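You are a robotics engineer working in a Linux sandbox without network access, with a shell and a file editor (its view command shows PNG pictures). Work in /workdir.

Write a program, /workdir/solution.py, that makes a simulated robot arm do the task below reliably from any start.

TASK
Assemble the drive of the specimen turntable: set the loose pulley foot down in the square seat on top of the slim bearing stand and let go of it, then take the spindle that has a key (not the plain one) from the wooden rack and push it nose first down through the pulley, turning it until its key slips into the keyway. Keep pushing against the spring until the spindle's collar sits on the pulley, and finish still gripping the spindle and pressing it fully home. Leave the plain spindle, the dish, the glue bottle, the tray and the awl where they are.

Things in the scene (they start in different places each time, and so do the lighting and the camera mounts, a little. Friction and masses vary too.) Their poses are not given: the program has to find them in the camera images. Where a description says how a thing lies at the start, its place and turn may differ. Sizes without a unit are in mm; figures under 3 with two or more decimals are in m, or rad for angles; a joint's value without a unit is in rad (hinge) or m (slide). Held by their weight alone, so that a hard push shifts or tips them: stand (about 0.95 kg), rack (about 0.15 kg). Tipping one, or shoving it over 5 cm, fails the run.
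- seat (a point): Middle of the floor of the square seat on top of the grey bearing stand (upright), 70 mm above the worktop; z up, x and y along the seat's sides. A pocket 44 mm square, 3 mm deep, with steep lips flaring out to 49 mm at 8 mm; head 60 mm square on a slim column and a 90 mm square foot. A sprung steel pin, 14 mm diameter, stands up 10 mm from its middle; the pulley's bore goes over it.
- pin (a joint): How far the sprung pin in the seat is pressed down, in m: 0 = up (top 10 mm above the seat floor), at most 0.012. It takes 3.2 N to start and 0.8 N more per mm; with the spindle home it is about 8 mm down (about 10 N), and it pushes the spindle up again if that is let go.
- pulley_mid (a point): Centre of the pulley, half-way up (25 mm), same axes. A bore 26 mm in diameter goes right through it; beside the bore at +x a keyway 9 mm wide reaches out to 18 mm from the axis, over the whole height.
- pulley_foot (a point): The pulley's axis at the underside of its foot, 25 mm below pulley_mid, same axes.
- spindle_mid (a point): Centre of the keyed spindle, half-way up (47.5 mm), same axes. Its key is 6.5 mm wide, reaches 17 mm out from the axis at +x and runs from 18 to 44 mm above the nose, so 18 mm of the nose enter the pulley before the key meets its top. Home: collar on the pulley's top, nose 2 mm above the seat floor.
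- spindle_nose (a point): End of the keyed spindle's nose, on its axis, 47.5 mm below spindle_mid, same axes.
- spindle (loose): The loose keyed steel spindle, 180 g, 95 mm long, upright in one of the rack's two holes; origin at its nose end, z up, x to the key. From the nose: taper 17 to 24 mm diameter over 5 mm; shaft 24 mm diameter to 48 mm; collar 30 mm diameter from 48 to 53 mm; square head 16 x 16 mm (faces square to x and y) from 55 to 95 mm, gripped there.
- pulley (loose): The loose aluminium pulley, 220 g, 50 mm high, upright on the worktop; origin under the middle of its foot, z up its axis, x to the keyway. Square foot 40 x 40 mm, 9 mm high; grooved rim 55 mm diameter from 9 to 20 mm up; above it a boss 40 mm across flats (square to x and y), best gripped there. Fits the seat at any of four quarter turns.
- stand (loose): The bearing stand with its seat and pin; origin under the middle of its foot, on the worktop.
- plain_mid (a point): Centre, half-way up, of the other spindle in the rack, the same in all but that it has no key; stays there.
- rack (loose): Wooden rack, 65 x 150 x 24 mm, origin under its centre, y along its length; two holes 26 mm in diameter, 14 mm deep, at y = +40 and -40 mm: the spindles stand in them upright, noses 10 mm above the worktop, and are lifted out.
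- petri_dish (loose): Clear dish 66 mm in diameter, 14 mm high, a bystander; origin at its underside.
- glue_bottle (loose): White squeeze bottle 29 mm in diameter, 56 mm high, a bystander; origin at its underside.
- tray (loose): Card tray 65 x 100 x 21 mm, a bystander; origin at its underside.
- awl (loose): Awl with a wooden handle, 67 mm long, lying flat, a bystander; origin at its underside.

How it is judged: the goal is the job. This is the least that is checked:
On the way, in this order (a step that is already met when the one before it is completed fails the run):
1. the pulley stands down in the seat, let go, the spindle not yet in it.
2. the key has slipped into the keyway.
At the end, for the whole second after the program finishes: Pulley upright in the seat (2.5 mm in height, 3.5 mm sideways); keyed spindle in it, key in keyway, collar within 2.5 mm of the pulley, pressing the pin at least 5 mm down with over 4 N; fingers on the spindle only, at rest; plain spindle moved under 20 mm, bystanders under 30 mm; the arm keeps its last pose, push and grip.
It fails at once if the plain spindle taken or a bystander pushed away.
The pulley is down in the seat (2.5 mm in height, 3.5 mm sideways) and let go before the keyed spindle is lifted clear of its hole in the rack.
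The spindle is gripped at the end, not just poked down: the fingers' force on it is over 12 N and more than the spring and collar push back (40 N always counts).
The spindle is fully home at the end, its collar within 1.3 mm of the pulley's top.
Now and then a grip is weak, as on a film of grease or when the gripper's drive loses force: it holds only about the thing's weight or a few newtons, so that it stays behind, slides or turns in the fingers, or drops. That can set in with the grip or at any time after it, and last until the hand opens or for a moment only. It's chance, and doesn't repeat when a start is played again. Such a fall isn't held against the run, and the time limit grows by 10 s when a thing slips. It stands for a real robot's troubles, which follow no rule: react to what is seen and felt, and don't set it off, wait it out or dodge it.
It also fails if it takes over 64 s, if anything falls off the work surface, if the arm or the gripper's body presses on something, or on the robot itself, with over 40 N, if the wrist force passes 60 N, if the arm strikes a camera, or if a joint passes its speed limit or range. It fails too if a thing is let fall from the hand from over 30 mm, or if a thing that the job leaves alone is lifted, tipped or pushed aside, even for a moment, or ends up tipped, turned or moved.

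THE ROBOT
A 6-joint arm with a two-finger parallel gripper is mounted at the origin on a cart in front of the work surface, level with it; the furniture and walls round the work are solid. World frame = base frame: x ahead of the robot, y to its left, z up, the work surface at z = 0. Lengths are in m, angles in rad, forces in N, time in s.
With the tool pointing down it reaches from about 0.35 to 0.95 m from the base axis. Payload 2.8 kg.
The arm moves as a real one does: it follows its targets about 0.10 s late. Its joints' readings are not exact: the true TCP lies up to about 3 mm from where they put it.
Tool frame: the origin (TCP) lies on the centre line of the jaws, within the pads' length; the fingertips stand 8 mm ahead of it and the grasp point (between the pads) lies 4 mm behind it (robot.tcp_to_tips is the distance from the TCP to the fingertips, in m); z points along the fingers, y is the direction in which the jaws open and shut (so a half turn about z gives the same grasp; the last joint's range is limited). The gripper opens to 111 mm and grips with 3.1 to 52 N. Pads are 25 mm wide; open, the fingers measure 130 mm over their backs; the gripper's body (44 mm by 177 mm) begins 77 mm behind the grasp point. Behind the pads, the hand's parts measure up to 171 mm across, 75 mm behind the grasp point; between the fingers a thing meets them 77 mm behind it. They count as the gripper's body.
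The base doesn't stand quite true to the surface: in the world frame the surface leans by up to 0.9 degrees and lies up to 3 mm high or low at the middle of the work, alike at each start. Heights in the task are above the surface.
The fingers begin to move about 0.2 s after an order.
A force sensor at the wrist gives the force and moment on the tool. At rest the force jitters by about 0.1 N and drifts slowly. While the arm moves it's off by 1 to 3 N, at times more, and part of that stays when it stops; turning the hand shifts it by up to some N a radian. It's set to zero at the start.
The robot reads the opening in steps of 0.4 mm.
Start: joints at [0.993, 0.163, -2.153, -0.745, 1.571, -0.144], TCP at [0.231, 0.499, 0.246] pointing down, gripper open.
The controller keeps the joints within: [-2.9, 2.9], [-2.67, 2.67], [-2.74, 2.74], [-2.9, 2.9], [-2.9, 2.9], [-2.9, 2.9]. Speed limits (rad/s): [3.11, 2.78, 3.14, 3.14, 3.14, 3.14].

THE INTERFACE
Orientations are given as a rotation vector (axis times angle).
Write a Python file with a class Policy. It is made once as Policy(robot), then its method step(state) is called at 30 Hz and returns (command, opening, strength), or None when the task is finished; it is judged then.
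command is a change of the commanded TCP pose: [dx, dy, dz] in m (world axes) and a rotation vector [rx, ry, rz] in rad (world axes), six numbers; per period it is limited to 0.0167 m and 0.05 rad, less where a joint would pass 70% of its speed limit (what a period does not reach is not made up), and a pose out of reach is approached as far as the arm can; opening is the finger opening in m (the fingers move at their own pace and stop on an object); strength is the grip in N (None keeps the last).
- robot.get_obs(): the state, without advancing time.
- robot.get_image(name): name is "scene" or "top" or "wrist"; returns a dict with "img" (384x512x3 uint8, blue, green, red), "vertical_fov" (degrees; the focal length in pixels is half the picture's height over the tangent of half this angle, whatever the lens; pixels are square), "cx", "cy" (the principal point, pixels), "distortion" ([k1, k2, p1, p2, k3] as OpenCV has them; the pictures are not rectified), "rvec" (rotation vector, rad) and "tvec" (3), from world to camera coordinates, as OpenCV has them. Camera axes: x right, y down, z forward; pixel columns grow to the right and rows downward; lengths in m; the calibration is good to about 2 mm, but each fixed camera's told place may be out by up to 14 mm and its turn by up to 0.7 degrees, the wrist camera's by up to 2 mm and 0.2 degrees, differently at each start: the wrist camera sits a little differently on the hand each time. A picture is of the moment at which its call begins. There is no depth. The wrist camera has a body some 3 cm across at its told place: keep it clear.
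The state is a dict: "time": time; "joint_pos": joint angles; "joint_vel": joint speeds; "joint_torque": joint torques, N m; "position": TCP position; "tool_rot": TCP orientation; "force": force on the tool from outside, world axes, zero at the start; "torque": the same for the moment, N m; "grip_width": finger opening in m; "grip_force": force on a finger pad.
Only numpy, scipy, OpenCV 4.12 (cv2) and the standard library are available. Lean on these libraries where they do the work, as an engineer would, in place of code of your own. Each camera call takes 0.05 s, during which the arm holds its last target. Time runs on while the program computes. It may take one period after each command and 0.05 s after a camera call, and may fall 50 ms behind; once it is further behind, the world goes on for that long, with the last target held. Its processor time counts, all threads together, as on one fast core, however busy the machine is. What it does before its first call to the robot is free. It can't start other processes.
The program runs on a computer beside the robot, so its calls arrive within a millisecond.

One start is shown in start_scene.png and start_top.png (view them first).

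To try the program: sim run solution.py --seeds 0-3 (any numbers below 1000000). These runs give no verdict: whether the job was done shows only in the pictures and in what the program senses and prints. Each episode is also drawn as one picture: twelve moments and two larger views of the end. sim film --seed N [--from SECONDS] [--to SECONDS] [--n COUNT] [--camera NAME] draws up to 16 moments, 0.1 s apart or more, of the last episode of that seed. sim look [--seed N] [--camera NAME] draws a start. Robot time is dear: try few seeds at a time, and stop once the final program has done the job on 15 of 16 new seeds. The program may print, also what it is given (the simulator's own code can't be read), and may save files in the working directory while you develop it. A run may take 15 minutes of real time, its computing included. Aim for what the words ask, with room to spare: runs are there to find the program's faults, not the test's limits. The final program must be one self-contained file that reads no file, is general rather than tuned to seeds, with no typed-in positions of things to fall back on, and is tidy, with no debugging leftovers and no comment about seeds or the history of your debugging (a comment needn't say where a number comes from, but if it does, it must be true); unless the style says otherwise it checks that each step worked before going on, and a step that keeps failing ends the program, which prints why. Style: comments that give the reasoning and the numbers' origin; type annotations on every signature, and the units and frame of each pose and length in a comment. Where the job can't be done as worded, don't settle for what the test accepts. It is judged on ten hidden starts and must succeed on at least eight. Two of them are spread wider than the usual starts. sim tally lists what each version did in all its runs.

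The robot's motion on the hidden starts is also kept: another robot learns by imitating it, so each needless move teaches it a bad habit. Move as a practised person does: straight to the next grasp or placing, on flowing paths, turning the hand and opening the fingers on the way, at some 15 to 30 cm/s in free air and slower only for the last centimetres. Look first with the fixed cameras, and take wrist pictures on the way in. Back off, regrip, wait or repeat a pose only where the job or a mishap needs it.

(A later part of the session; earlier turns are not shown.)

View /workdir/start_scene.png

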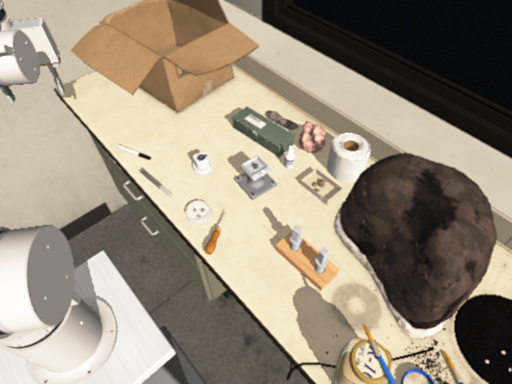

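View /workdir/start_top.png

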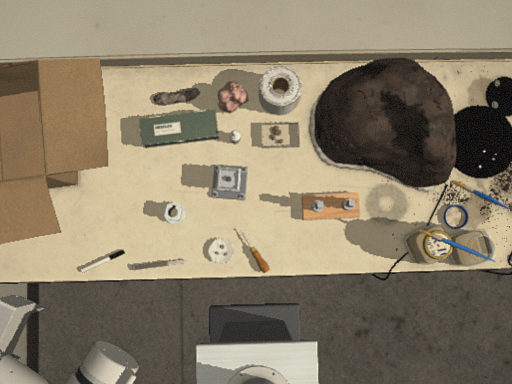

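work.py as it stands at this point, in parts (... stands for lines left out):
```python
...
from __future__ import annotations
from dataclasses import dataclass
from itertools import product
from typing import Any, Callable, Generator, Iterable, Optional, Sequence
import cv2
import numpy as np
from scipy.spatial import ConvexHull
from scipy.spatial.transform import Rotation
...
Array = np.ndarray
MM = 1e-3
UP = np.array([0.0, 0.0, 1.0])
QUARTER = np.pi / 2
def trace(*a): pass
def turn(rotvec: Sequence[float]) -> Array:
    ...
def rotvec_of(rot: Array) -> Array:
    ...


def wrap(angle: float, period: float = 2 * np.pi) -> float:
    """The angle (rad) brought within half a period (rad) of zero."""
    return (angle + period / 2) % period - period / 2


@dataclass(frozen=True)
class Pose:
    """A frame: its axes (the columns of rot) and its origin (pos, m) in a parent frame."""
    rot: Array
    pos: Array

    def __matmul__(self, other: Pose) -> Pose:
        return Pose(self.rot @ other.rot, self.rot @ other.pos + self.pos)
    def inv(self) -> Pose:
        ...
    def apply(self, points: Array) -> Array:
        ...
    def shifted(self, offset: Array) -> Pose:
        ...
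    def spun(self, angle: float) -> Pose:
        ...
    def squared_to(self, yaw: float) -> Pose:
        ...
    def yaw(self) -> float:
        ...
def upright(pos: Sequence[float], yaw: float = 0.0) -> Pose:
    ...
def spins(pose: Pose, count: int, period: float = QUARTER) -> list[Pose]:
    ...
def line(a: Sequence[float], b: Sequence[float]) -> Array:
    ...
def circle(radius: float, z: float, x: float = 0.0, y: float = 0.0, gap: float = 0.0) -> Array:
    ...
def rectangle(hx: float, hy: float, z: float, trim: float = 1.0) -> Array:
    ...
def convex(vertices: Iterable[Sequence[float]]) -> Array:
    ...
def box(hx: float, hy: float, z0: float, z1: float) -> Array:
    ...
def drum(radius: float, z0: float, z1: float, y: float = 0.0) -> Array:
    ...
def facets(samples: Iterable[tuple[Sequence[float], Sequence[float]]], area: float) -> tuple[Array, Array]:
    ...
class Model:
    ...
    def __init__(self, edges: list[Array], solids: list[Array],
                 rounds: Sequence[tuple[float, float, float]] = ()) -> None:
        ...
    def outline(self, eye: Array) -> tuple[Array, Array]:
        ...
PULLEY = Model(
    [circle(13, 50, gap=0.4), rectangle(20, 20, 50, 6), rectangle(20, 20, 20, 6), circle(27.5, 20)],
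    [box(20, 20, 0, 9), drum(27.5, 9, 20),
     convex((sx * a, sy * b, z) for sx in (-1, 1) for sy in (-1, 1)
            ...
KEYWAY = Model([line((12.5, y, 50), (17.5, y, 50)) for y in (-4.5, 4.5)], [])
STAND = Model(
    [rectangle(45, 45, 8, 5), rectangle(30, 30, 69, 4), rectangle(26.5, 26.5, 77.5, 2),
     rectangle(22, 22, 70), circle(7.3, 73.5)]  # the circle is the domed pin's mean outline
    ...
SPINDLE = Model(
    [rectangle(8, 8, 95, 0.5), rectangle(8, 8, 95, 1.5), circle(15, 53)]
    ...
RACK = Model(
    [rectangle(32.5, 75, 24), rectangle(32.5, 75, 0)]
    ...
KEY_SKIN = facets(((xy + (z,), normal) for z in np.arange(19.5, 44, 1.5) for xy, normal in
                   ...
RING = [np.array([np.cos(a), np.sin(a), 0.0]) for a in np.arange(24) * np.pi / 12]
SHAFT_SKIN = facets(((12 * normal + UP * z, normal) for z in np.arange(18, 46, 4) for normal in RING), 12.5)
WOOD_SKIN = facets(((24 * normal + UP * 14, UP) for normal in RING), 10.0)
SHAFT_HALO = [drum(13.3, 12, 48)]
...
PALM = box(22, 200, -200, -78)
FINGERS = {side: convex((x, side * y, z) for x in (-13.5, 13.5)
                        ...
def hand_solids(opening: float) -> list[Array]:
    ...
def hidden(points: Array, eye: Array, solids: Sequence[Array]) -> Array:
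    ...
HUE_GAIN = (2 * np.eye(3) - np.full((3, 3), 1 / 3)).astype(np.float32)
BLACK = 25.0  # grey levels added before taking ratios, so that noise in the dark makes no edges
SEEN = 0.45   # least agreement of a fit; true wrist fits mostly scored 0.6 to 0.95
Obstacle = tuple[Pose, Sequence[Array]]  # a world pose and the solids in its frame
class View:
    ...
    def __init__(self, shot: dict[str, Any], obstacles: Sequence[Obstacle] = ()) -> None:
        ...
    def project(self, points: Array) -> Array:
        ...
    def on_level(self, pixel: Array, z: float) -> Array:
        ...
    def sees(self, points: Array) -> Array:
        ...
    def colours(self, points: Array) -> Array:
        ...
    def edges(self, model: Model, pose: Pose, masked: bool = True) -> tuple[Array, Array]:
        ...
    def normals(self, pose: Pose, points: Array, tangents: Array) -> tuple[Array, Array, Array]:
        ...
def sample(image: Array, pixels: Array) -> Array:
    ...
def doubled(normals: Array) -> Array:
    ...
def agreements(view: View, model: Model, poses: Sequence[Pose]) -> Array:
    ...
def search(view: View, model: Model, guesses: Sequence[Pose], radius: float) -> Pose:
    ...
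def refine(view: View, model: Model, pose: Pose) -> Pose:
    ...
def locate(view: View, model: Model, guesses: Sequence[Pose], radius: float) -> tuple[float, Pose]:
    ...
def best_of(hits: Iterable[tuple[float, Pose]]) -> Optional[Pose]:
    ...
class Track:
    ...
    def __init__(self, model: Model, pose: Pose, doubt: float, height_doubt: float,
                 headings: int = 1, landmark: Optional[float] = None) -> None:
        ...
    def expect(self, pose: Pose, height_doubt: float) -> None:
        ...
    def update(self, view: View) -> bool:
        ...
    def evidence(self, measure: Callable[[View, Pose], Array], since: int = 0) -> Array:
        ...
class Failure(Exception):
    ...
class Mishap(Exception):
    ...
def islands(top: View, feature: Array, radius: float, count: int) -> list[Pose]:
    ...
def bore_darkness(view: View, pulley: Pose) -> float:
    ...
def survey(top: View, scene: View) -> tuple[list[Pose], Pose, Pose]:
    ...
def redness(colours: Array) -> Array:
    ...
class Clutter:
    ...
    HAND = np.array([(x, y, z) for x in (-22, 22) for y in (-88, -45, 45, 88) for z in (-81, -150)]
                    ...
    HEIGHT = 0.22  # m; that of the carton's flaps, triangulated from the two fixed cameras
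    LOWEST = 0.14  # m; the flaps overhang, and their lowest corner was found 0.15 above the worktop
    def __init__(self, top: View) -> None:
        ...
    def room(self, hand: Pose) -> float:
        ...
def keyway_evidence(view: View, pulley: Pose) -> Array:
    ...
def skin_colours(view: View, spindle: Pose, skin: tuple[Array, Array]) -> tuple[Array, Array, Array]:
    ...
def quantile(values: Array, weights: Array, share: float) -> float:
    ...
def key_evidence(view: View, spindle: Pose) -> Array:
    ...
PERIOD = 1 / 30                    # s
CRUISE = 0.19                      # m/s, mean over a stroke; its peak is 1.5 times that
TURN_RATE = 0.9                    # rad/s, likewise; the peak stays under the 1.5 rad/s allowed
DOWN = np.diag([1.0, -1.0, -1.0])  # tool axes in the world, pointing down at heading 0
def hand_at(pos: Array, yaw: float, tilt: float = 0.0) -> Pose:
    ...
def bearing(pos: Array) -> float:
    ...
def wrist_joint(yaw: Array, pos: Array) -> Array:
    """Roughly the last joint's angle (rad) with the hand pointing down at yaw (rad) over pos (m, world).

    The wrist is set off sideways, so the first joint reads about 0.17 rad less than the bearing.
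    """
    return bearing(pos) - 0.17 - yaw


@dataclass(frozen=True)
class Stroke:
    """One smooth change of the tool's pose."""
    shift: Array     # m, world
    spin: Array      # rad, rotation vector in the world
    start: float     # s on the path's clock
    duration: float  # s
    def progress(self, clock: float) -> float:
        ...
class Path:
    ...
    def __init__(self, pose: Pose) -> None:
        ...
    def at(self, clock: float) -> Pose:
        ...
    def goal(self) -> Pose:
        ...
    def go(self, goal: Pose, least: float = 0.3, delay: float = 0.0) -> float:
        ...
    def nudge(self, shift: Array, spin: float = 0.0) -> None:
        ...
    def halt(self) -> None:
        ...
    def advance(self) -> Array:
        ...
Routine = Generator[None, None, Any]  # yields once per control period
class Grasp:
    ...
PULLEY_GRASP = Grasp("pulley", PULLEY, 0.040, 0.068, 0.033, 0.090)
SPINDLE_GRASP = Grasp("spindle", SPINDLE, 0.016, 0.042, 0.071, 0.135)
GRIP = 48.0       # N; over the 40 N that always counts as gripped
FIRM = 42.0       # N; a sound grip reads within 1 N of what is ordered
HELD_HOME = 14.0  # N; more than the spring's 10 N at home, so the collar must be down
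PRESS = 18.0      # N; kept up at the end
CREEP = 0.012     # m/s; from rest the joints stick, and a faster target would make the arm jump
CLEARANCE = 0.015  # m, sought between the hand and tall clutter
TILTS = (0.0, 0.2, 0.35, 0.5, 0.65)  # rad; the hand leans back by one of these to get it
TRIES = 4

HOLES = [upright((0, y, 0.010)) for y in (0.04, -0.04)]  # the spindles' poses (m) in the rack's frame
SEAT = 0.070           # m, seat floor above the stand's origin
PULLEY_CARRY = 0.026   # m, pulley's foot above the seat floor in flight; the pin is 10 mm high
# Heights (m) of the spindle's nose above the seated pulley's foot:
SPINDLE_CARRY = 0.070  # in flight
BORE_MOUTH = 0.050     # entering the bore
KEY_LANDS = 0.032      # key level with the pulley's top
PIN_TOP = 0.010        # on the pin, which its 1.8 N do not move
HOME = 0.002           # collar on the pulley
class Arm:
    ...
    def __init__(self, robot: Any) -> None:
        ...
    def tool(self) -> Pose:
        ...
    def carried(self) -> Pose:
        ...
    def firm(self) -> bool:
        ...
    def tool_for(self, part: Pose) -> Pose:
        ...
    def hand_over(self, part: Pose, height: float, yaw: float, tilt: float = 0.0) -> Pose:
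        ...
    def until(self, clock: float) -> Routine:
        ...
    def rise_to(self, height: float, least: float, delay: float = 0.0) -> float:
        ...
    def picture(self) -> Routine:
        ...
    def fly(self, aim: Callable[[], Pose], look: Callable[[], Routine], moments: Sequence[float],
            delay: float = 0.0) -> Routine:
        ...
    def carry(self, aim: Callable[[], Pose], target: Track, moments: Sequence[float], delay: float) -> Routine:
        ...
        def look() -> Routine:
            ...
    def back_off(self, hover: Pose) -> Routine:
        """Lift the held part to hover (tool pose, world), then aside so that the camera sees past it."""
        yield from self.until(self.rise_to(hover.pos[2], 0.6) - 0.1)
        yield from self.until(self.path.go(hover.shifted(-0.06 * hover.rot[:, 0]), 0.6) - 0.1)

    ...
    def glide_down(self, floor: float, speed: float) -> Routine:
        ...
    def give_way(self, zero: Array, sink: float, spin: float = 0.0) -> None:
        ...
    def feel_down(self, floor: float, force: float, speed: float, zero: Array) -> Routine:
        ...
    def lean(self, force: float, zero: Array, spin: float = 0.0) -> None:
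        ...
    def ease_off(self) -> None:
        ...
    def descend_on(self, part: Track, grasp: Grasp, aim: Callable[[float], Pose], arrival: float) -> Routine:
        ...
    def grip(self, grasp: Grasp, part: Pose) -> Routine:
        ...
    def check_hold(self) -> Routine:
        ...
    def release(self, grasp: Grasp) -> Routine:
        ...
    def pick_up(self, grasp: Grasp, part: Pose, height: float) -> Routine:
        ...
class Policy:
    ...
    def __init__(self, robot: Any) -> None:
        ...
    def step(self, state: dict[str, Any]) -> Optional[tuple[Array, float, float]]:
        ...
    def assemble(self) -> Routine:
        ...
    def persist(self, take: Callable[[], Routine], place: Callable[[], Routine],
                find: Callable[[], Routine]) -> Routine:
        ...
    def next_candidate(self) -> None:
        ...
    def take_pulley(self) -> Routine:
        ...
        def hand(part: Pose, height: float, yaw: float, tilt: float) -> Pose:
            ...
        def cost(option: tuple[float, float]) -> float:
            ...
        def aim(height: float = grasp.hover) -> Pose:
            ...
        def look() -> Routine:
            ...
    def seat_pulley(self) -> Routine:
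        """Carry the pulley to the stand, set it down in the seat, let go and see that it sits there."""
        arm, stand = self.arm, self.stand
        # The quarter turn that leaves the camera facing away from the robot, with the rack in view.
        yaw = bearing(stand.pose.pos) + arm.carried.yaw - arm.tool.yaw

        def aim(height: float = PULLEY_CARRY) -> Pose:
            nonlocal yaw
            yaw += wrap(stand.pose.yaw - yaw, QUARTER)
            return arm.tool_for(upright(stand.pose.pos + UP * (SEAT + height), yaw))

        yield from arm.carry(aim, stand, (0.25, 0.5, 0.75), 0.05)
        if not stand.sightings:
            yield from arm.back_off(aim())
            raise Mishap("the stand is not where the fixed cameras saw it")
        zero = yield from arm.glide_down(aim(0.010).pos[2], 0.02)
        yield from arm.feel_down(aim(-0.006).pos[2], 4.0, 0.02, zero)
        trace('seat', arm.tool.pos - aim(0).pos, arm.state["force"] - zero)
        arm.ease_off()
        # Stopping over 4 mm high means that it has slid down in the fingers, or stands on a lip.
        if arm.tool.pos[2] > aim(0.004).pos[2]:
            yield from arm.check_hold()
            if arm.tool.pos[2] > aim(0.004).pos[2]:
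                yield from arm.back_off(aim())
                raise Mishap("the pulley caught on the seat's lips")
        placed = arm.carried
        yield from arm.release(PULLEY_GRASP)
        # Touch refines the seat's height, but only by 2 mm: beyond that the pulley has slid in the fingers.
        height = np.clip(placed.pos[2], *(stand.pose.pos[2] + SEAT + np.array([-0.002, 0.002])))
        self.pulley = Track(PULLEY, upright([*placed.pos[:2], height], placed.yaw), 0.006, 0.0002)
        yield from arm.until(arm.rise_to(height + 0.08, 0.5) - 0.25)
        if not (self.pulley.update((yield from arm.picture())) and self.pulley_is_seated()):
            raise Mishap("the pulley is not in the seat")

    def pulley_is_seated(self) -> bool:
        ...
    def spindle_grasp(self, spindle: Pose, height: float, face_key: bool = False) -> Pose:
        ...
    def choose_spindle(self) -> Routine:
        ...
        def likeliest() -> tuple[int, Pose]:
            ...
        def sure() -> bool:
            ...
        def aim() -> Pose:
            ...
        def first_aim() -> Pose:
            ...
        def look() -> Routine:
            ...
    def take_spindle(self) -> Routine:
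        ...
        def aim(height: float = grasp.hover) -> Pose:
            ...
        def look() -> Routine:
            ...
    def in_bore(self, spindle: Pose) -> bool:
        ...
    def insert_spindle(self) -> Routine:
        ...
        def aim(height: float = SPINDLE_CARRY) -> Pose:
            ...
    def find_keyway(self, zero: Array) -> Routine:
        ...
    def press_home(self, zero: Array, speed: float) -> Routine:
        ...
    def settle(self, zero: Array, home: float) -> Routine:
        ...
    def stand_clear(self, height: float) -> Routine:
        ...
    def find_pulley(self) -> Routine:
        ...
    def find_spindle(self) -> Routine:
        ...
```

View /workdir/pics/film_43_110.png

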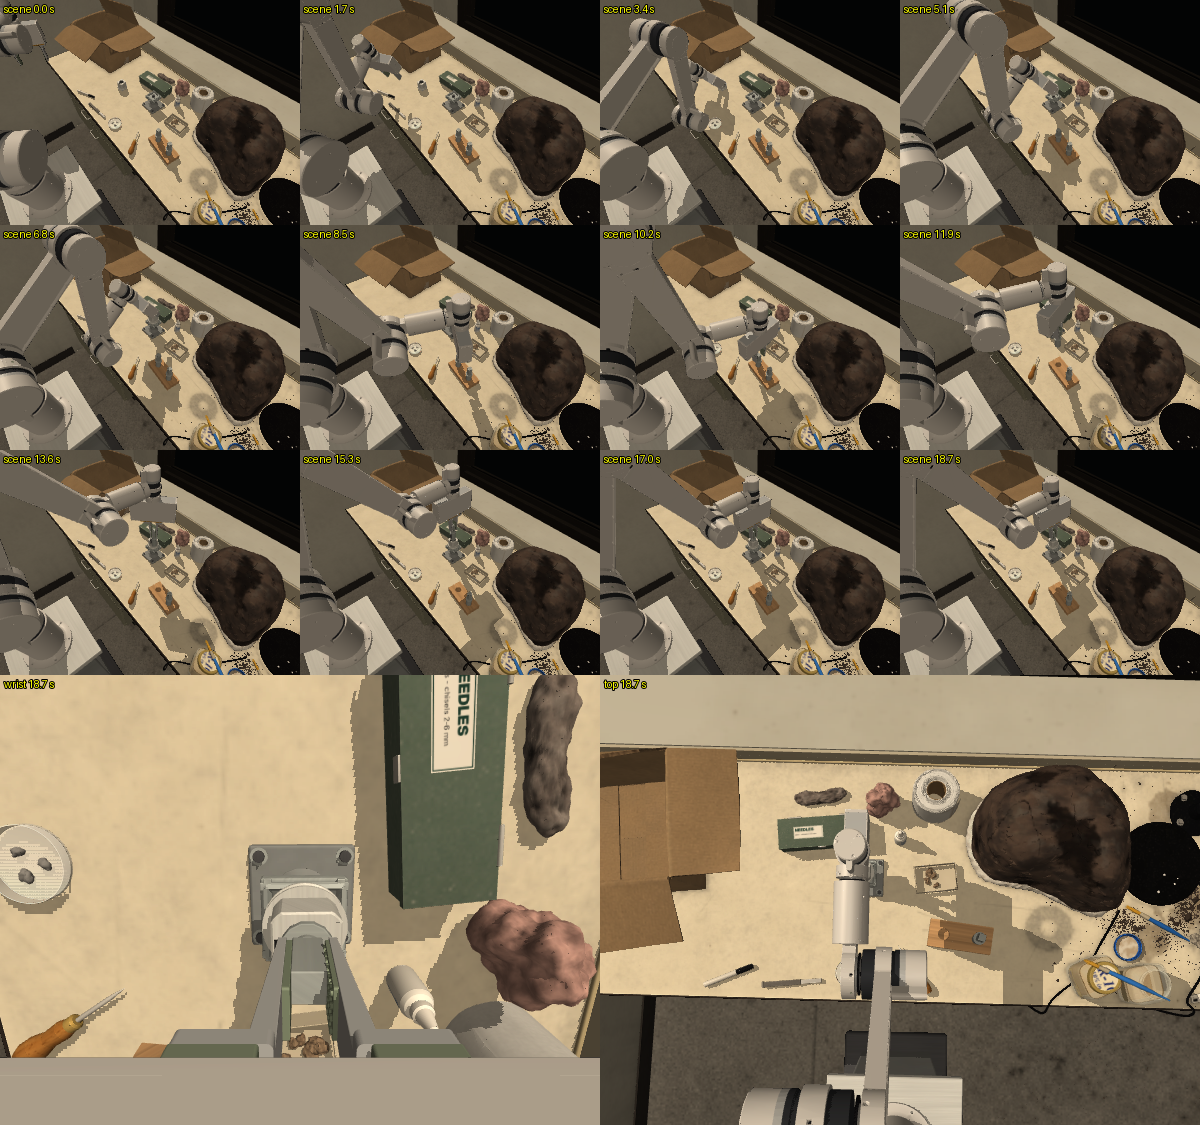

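```bash
cd /workdir && cat > fk.py <<'E'
from work import *;import pickle,glob
Q=[];P=[];Z=[]
for f in glob.glob('data/run_*'):
    for st,*_ in pickle.load(open(f,'rb'))['steps'][::5]: Q.append(st['joint_pos']);P.append(st['position']);Z.append(turn(st['tool_rot'])[:,2])
Q,P,Z=map(np.array,(Q,P,Z))
def basis(Q,Z):
    r=np.column_stack([np.cos(Q[:,0]),np.sin(Q[:,0]),0*Q[:,0]]);l=np.cross(UP,r);u=np.tile(UP,(len(Q),1))
    d=lambda a:r*np.sin(a)[:,None]+u*np.cos(a)[:,None]
    return np.stack([u,d(Q[:,1]),d(Q[:,1]-Q[:,2]),l,d(Q[:,1]-Q[:,2]+Q[:,3]),Z],2)
B=basis(Q,Z);x,res,*_=np.linalg.lstsq(B.reshape(-1,6),P.ravel(),rcond=None);print(x.round(4),np.sqrt(res/P.size))
for k in('afdb','ee2c','d66f'):
    S=[s[0] for s in pickle.load(open(f'data/run_{k}.pkl','rb'))['steps']]
    q=np.array([s['joint_pos'] for s in S]);z=np.array([turn(s['tool_rot'])[:,2] for s in S]);b=basis(q,z)
    w=b[:,:,:4]@x[:4];print(k,q.min(0).round(2),q.max(0).round(2))
    for i in range(45,250,20): print('  ',round(S[i]['time'],1),w[i].round(3),(w[i]-b[i,:,3]*.12).round(3))
E
python fk.py
```

```text
[0.2974 0.4162 0.3506 0.0791 0.2192 0.2239] [1.10560949e-16]
afdb [-0.46  0.13 -2.49 -2.42  1.42 -1.57] [ 0.99  1.24 -2.   -0.74  1.62  1.1 ]
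   1.9 [0.201 0.208 0.214] [0.262 0.104 0.214]
   2.6 [0.257 0.204 0.109] [0.307 0.095 0.109]
   3.4 [0.271 0.209 0.087] [0.32  0.1   0.087]
   4.1 [0.249 0.192 0.147] [0.296 0.081 0.147]
   4.9 [0.295 0.092 0.181] [ 0.3   -0.028  0.181]
   5.5 [0.305 0.082 0.162] [ 0.307 -0.038  0.162]
   6.2 [0.306 0.082 0.151] [ 0.307 -0.038  0.151]
   6.9 [0.302 0.079 0.2  ] [ 0.302 -0.041  0.2  ]
   7.7 [ 0.264 -0.003  0.325] [ 0.226 -0.117  0.325]
   8.4 [ 0.267 -0.043  0.367] [ 0.214 -0.151  0.367]
   9.1 [ 0.277 -0.03   0.369] [ 0.23  -0.141  0.369]
ee2c [-0.64  0.08 -2.67 -2.49  1.49 -1.55] [ 0.99  1.13 -2.15 -0.74  1.62  0.81]
   1.8 [0.213 0.215 0.229] [0.273 0.111 0.229]
   2.6 [0.253 0.205 0.148] [0.304 0.096 0.148]
   3.3 [0.262 0.208 0.129] [0.312 0.099 0.129]
   4.1 [0.231 0.176 0.203] [0.275 0.065 0.203]
   4.8 [0.211 0.088 0.226] [ 0.216 -0.032  0.226]
   5.5 [0.209 0.087 0.204] [ 0.214 -0.033  0.204]
   6.2 [0.21  0.087 0.195] [ 0.214 -0.033  0.195]
   6.9 [0.206 0.075 0.253] [ 0.204 -0.045  0.253]
   7.7 [ 0.215 -0.016  0.343] [ 0.163 -0.124  0.343]
   8.4 [ 0.237 -0.064  0.368] [ 0.17  -0.163  0.368]
   9.0 [ 0.258 -0.09   0.367] [ 0.188 -0.187  0.367]
d66f [-0.85  0.   -2.57 -1.46  1.57 -1.75] [ 0.99  0.76 -2.15 -0.74  1.57  0.19]
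   1.9 [0.263 0.234 0.318] [0.321 0.129 0.318]
   2.6 [0.271 0.233 0.258] [0.327 0.127 0.258]
   3.3 [0.272 0.233 0.264] [0.328 0.127 0.264]
   4.1 [0.259 0.187 0.355] [0.303 0.075 0.355]
   4.8 [0.238 0.079 0.353] [ 0.238 -0.041  0.353]
   5.5 [0.236 0.015 0.351] [ 0.204 -0.1    0.351]
   6.2 [0.236 0.015 0.329] [ 0.203 -0.1    0.329]
   6.8 [0.235 0.015 0.333] [ 0.202 -0.1    0.333]
   7.6 [ 0.225 -0.037  0.372] [ 0.165 -0.141  0.372]
   8.4 [ 0.242 -0.155  0.361] [ 0.152 -0.234  0.361]
   9.1 [ 0.244 -0.157  0.304] [ 0.154 -0.236  0.304]
```

```bash
cd /workdir && python - <<'E'
s=open('work.py').read()
s=s.replace("TILTS = (0.0, 0.2, 0.35, 0.5, 0.65)  # rad; the hand leans back by one of these to get it","TILTS = (0.0, 0.2, 0.35, 0.55)  # rad, to get it; more would bring the forearm's end down to the bench")
s=s.replace('''@dataclass(frozen=True)
class Stroke:''','''def cramp(hand: Pose) -> float:
    """How far (m) a tool pose (world) brings the wrist too near the base for the elbow's range.

    By the joint readings the wrist is 0.224 m behind the TCP and must stay about 0.40 m out.
    """
    return max(0.0, 0.40 - float(np.linalg.norm(hand.apply(-0.224 * UP)[:2])))


@dataclass(frozen=True)
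class Stroke:''')
s=s.replace('''        yaw = bearing(stand.pose.pos) + arm.carried.yaw - arm.tool.yaw
''','''        # A tilted hand may have to turn on towards the rack, so as not to lean towards the base.
        ahead = stand.pose.shifted(UP * SEAT).squared_to(bearing(stand.pose.pos) + arm.carried.yaw - arm.tool.yaw)
        turns = min(range(3), key=lambda n: n + 300 * cramp(arm.tool_for(ahead.spun(-n * QUARTER))))
        yaw = ahead.yaw - turns * QUARTER
''')
s=s.replace('''        yield from self.until(self.path.go(hover.shifted(-0.06 * hover.rot[:, 0]), 0.6) - 0.1)''','''        yield from self.until(self.path.go(hover.shifted(upright((0, 0, 0), hover.yaw).rot[:, 0] * -0.06), 0.6) - 0.1)''')
s=s.replace("hover.shifted(upright((0, 0, 0), hover.yaw).rot[:, 0] * -0.06)","hover.shifted(np.cross(hover.rot[:, 1], UP) * 0.06)")
open('work.py','w').write(s)
E
cat > t17.py <<'E'
from work import *;import work as W,pickle
exec(open('t16.py').read().split("def run")[0])
_,sw,shot=L['pics'][3];VW=View(shot);T2C=VW.from_world@Pose(turn(sw['tool_rot']),np.array(sw['position']))
def elbow(t):
    c=t.apply(-.2239*UP);rho=np.sqrt(c[0]**2+c[1]**2-.0791**2);b=bearing(c)-np.arctan2(.0791,rho)
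    z=t.rot[:,2];zr=z[0]*np.cos(b)+z[1]*np.sin(b);d=np.array([-z[2],zr]);d/=np.linalg.norm(d)
    w=np.array([rho,c[2]-.2974])-.2192*d
    return -np.arccos(max(-1,(w@w-.4162**2-.3506**2)/2/.4162/.3506)),w[1]+.2974
def vis(t,a,stand):
    VW.from_world=T2C@t.inv();VW.eye=VW.from_world.inv().pos;VW.obstacles=[(t,hand_solids(.04 if a.held else .07))]+([(t@a.in_hand,PULLEY.solids)] if a.held else [])
    return VW.sees(stand.apply(VW.edges(STAND,stand,False)[0])).mean()
def run(xy,yaw,standxy,syaw):
    class R:
        def get_obs(s): return s.st
    r=R();r.st=dict(st0);p=Policy(r);a=p.arm;true=upright([*xy,0],yaw)
    p.clutter=C;p.candidates=[upright(true.pos+off)];p.next_candidate();S=upright([*standxy,0],syaw);p.stand=Track(STAND,S,.01,.01);p.stand.expect=lambda *a:0
    def upd(v): p.pulley.pose=true.squared_to(p.pulley.pose.yaw);p.pulley.headings=1;p.pulley.sightings=[1];return True
    vs=[]
    def su(v): p.stand.sightings.append(1);vs.append(vis(hist[-4],a,S))
    p.pulley.update=upd;p.pulley.evidence=lambda m:np.zeros(4);p.stand.update=su
    def pic(): yield
    a.picture=pic
    def grip(g,part):
        for i in range(12): yield
        a.held=g;a.in_hand=a.tool.inv()@part;ch.append(a.tool)
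    a.grip=grip
    def hold(): yield;return None,False
    a.check_hold=hold;ch=[];res=[];hist=[];el=[]
    def job():
        yield from p.take_pulley()
        yield from p.seat_pulley()
    for i,_ in enumerate(job()):
        a.path.advance();t=a.path.now;hist.append(t);el.append(elbow(t));a.state=dict(a.state,position=t.pos,tool_rot=rotvec_of(t.rot),grip_force=48)
        if i%4==0: res.append(min(sd(t.apply(body[::3])).min(),sd(t.apply(np.array([[.076,0,-.154]]))).min()-.015,sd(t.apply(wrist[::2])).min()))
        if a.held and np.linalg.norm(a.carried.pos-S.pos-UP*.07)<.016: break
    el.append(elbow(t.shifted(UP*.03)))
    return min(res),ch[0],t,np.min(el,0),np.array(vs)
rng=np.random.default_rng(0);bad=0
for n in range(70):
    xy=rng.uniform((.43,.24),(.59,.33)) if n<45 else rng.uniform((.41,.08),(.59,.24));sx=rng.uniform((.41,-.11),(.63,.13))
    if np.linalg.norm(xy-sx)<.1: continue
    m,g,t,el,vs=run(xy,rng.uniform(0,1.57),sx,rng.uniform(0,1.57))
    print(xy.round(2),sx.round(2),f"y{g.yaw:5.2f} l{np.arccos(min(1,-g.rot[2,2])):.2f} -> {t.yaw:5.2f} gap{m*1e3:4.0f} q3 {el[0]:.2f} z{el[1]:.2f}",(vs*100).astype(int),'<<<' if vs[3:].max()<.55 else '')
E
python t17.py
```

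```text
[ 1.39761095e-02  2.28002141e-02 -6.93889390e-17]
[0.53 0.26] [ 0.42 -0.11] y-0.29 l0.35 -> -1.71 gap  24 q3 -2.63 z0.19 [ 0  0  0  0 99 95] 
[0.53 0.31] [0.53 0.11] y 1.28 l0.35 ->  0.00 gap  30 q3 -2.49 z0.20 [ 2  7  0  0 26 37] <<<
[0.57 0.24] [ 0.57 -0.07] y-0.22 l0.35 -> -0.72 gap  24 q3 -2.39 z0.18 [  0   0   0  14 100  78] 
[0.48 0.28] [ 0.42 -0.08] y-0.52 l0.00 -> -0.55 gap  25 q3 -2.64 z0.26 [ 0  0  0  0 50 93] 
[0.53 0.27] [0.63 0.13] y 1.08 l0.20 -> -0.55 gap  26 q3 -2.34 z0.22 [  0   0  18  72 100  66] 
[0.54 0.28] [0.44 0.06] y 0.82 l0.20 ->  0.49 gap  18 q3 -2.70 z0.22 [ 2  0  0  0  3 16] <<<
[0.51 0.32] [ 0.62 -0.02] y 0.90 l0.35 ->  0.51 gap  31 q3 -2.42 z0.18 [ 0  0  0  0 32 50] <<<
[0.53 0.27] [0.5 0.1] y 0.36 l0.20 ->  0.98 gap  36 q3 -2.49 z0.21 [11 17 22 15 19 20] <<<
[0.44 0.31] [ 0.58 -0.05] y-0.19 l0.20 ->  0.09 gap  36 q3 -2.48 z0.22 [ 0  0  0  0 51 87] 
[0.48 0.25] [0.51 0.08] y 0.36 l0.00 ->  0.08 gap  47 q3 -2.37 z0.26 [ 0 13 29 44 92 63] 
[0.49 0.26] [0.43 0.03] y 0.47 l0.00 -> -0.52 gap  33 q3 -2.61 z0.26 [ 0  4  5 12 94 69] 
[0.46 0.32] [ 0.49 -0.08] y 0.99 l0.20 -> -0.12 gap  35 q3 -2.60 z0.22 [ 0  0  0  0 18 72] 
[0.5  0.33] [ 0.52 -0.01] y 0.97 l0.35 -> -0.01 gap  32 q3 -2.56 z0.18 [ 0  0  0  0 31 53] <<<
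[0.58 0.28] [0.58 0.01] y 0.83 l0.35 -> -0.34 gap  13 q3 -2.38 z0.18 [ 0  0  0  0 55 55] 
[0.5  0.31] [0.57 0.11] y 0.18 l0.20 -> -0.43 gap  30 q3 -2.34 z0.21 [  0   0  16  35 100  67] 
[0.58 0.33] [0.41 0.1 ] y 1.54 l0.55 -> -1.64 gap   8 q3 -2.58 z0.20 [ 0  0  0  0  0 43] <<<
[0.45 0.33] [0.61 0.09] y 0.75 l0.20 ->  0.36 gap  38 q3 -2.40 z0.21 [ 0  0  0 11 89 74] 
[0.56 0.32] [0.47 0.02] y 0.70 l0.55 -> -1.68 gap  28 q3 -2.52 z0.12 [  0   0   0   0 100  63] 
[0.44 0.31] [ 0.55 -0.1 ] y-0.44 l0.00 ->  0.03 gap  32 q3 -2.41 z0.26 [ 0  0  0  0 26 99] 
[0.55 0.29] [ 0.61 -0.09] y 1.32 l0.35 ->  0.10 gap  28 q3 -2.40 z0.21 [ 0  0  0  0 11 52] <<<
[0.49 0.28] [0.62 0.02] y 0.41 l0.00 ->  0.38 gap  26 q3 -2.28 z0.26 [ 0  0  0  0 85 80] 
[0.57 0.26] [ 0.44 -0.04] y 0.92 l0.20 -> -0.70 gap  13 q3 -2.70 z0.22 [ 0  0  0  0 17 62] 
[0.56 0.29] [ 0.47 -0.01] y 1.28 l0.35 -> -0.59 gap  19 q3 -2.66 z0.21 [ 0  0  0  0  8 49] <<<
[0.58 0.27] [0.53 0.03] y 1.33 l0.35 ->  0.23 gap  19 q3 -2.52 z0.21 [ 0  0  0  0  0 22] <<<
[0.5  0.32] [0.42 0.09] y 0.65 l0.35 -> -1.84 gap  39 q3 -2.56 z0.17 [  0   0   0  11 100  68] 
[0.43 0.27] [0.43 0.05] y 0.43 l0.00 -> -0.47 gap  65 q3 -2.62 z0.26 [  1   9  12  20 100  75] 
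[0.58 0.25] [ 0.6 -0.1] y 0.60 l0.20 -> -0.90 gap  33 q3 -2.40 z0.21 [ 0  0  0  0 69 94] 
[0.51 0.33] [ 0.58 -0.04] y 0.42 l0.35 -> -0.22 gap  26 q3 -2.46 z0.17 [ 0  0  0  0 58 79] 
[0.57 0.29] [0.49 0.13] y 0.50 l0.35 ->  0.29 gap  16 q3 -2.61 z0.17 [13 15  0  0  8 20] <<<
[0.57 0.31] [0.56 0.12] y 1.45 l0.55 -> -0.40 gap  25 q3 -2.41 z0.19 [ 0  5  0  0  2 24] <<<
[0.57 0.26] [0.44 0.05] y 1.12 l0.35 -> -1.31 gap  35 q3 -2.60 z0.20 [ 0  0  0  0 30 50] <<<
[0.49 0.32] [0.53 0.03] y 0.30 l0.20 ->  0.83 gap  19 q3 -2.45 z0.21 [ 0  0  0 11 57 33] 
[0.51 0.25] [0.63 0.03] y 0.01 l0.00 -> -0.36 gap  34 q3 -2.27 z0.26 [  0   0   0  19 100  93] 
[0.59 0.29] [ 0.48 -0.06] y 1.06 l0.55 -> -1.26 gap  33 q3 -2.58 z0.15 [ 0  0  0  0 41 61] 
[0.52 0.29] [ 0.62 -0.09] y 0.78 l0.35 -> -0.40 gap  40 q3 -2.43 z0.18 [ 0  0  0  0 54 83] 
[0.46 0.27] [0.42 0.06] y 0.14 l0.00 ->  0.62 gap  57 q3 -2.62 z0.26 [ 8 12 16 19 55 38] 
[0.57 0.28] [0.61 0.07] y 1.44 l0.35 ->  0.20 gap  20 q3 -2.34 z0.22 [ 0  0  0  0 27 38] <<<
[0.44 0.25] [0.6  0.04] y 0.78 l0.00 ->  0.26 gap  72 q3 -2.41 z0.26 [ 0  0  0 14 93 79] 
[0.54 0.27] [0.57 0.  ] y 0.80 l0.20 -> -0.33 gap  24 q3 -2.37 z0.22 [  0   0   0   1 100  65] 
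[0.44 0.29] [0.45 0.08] y 0.77 l0.00 -> -0.02 gap  36 q3 -2.53 z0.26 [ 5 10 13 15 66 65] 
[0.46 0.33] [0.59 0.01] y-0.29 l0.55 -> -0.62 gap  30 q3 -2.49 z0.16 [  0   0   0  56 100  82] 
[0.53 0.32] [0.42 0.09] y 0.60 l0.55 -> -1.06 gap  45 q3 -2.67 z0.12 [ 0  0  0  0 50 40] <<<
[0.59 0.31] [ 0.52 -0.01] y 1.38 l0.55 ->  0.14 gap  16 q3 -2.61 z0.18 [0 0 0 0 0 6] <<<
[0.54 0.31] [ 0.59 -0.03] y 1.25 l0.55 ->  0.35 gap  46 q3 -2.44 z0.16 [ 0  0  0  0  0 22] <<<
[0.49 0.28] [ 0.53 -0.08] y 0.64 l0.00 ->  0.00 gap  19 q3 -2.37 z0.26 [ 0  0  0  0 64 79] 
[0.54 0.22] [0.44 0.06] y-0.28 l0.00 -> -0.03 gap  28 q3 -2.58 z0.26 [ 6 16 23 26 65 45] 
[0.5 0.2] [0.61 0.  ] y-0.21 l0.00 -> -0.47 gap  69 q3 -2.35 z0.26 [  0   0   4  25 100  89] 
[0.46 0.2 ] [ 0.54 -0.09] y 0.61 l0.00 ->  0.12 gap  92 q3 -2.42 z0.26 [ 0  0  0 10 90 76] 
[0.5  0.15] [0.5  0.03] y 0.19 l0.00 -> -0.10 gap 105 q3 -2.42 z0.26 [ 0 18 62 85 77 63] 
[0.53 0.21] [0.61 0.03] y 0.06 l0.00 -> -0.45 gap  50 q3 -2.29 z0.26 [  0   0  12  41 100  86] 
[0.51 0.21] [0.53 0.09] y-0.01 l0.00 ->  0.55 gap  61 q3 -2.32 z0.26 [ 0 24 57 89 73 55] 
[0.44 0.14] [ 0.58 -0.  ] y-0.65 l0.00 ->  0.20 gap 134 q3 -2.54 z0.26 [ 0  0  0 13 99 79] 
[0.51 0.16] [ 0.61 -0.09] y-0.48 l0.00 ->  0.51 gap  83 q3 -2.38 z0.26 [ 0  0  0  9 96 75] 
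[0.44 0.19] [ 0.49 -0.03] y-0.09 l0.00 ->  0.31 gap 120 q3 -2.50 z0.26 [  0   0   0  27 100  65] 
[0.55 0.17] [0.46 0.02] y 0.02 l0.00 -> -0.45 gap  66 q3 -2.53 z0.26 [ 6 17 23 26 67 60] 
[0.54 0.18] [ 0.54 -0.09] y 0.39 l0.00 -> -0.67 gap  64 q3 -2.31 z0.26 [ 0  0  0 16 90 87] 
[0.48 0.24] [ 0.61 -0.07] y-0.64 l0.00 -> -0.48 gap  50 q3 -2.34 z0.26 [  0   0   0   0  44 100] 
[0.43 0.13] [0.57 0.11] y 0.54 l0.00 ->  0.38 gap 135 q3 -2.57 z0.26 [  0  17  71  91 100  81] 
[0.56 0.17] [ 0.51 -0.05] y 0.11 l0.00 ->  0.03 gap  63 q3 -2.37 z0.26 [ 0  0 15 20 93 60] 
[0.51 0.11] [ 0.62 -0.08] y 0.71 l0.00 ->  0.62 gap 109 q3 -2.42 z0.26 [ 0  0  0 30 99 64] 
[0.45 0.2 ] [0.55 0.06] y 0.13 l0.00 ->  0.55 gap 107 q3 -2.45 z0.26 [  0   0  27  60 100  70] 
[0.5  0.15] [ 0.42 -0.06] y-0.09 l0.00 ->  0.26 gap 105 q3 -2.64 z0.26 [ 0  0 14 19 66 44] 
[0.56 0.21] [0.5 0. ] y-0.28 l0.00 -> -0.50 gap  20 q3 -2.43 z0.26 [  0   0  13  26 100  72] 
[0.56 0.11] [ 0.57 -0.09] y 0.67 l0.00 ->  0.62 gap  91 q3 -2.36 z0.26 [ 0  0 14 24 50 42] <<<
[0.45 0.23] [ 0.43 -0.11] y 0.51 l0.00 -> -0.02 gap  85 q3 -2.60 z0.26 [ 0  0  0  1 74 73] 
[0.46 0.21] [0.45 0.03] y-0.07 l0.00 -> -0.45 gap  94 q3 -2.56 z0.26 [  2  13  22  36 100  69]
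```

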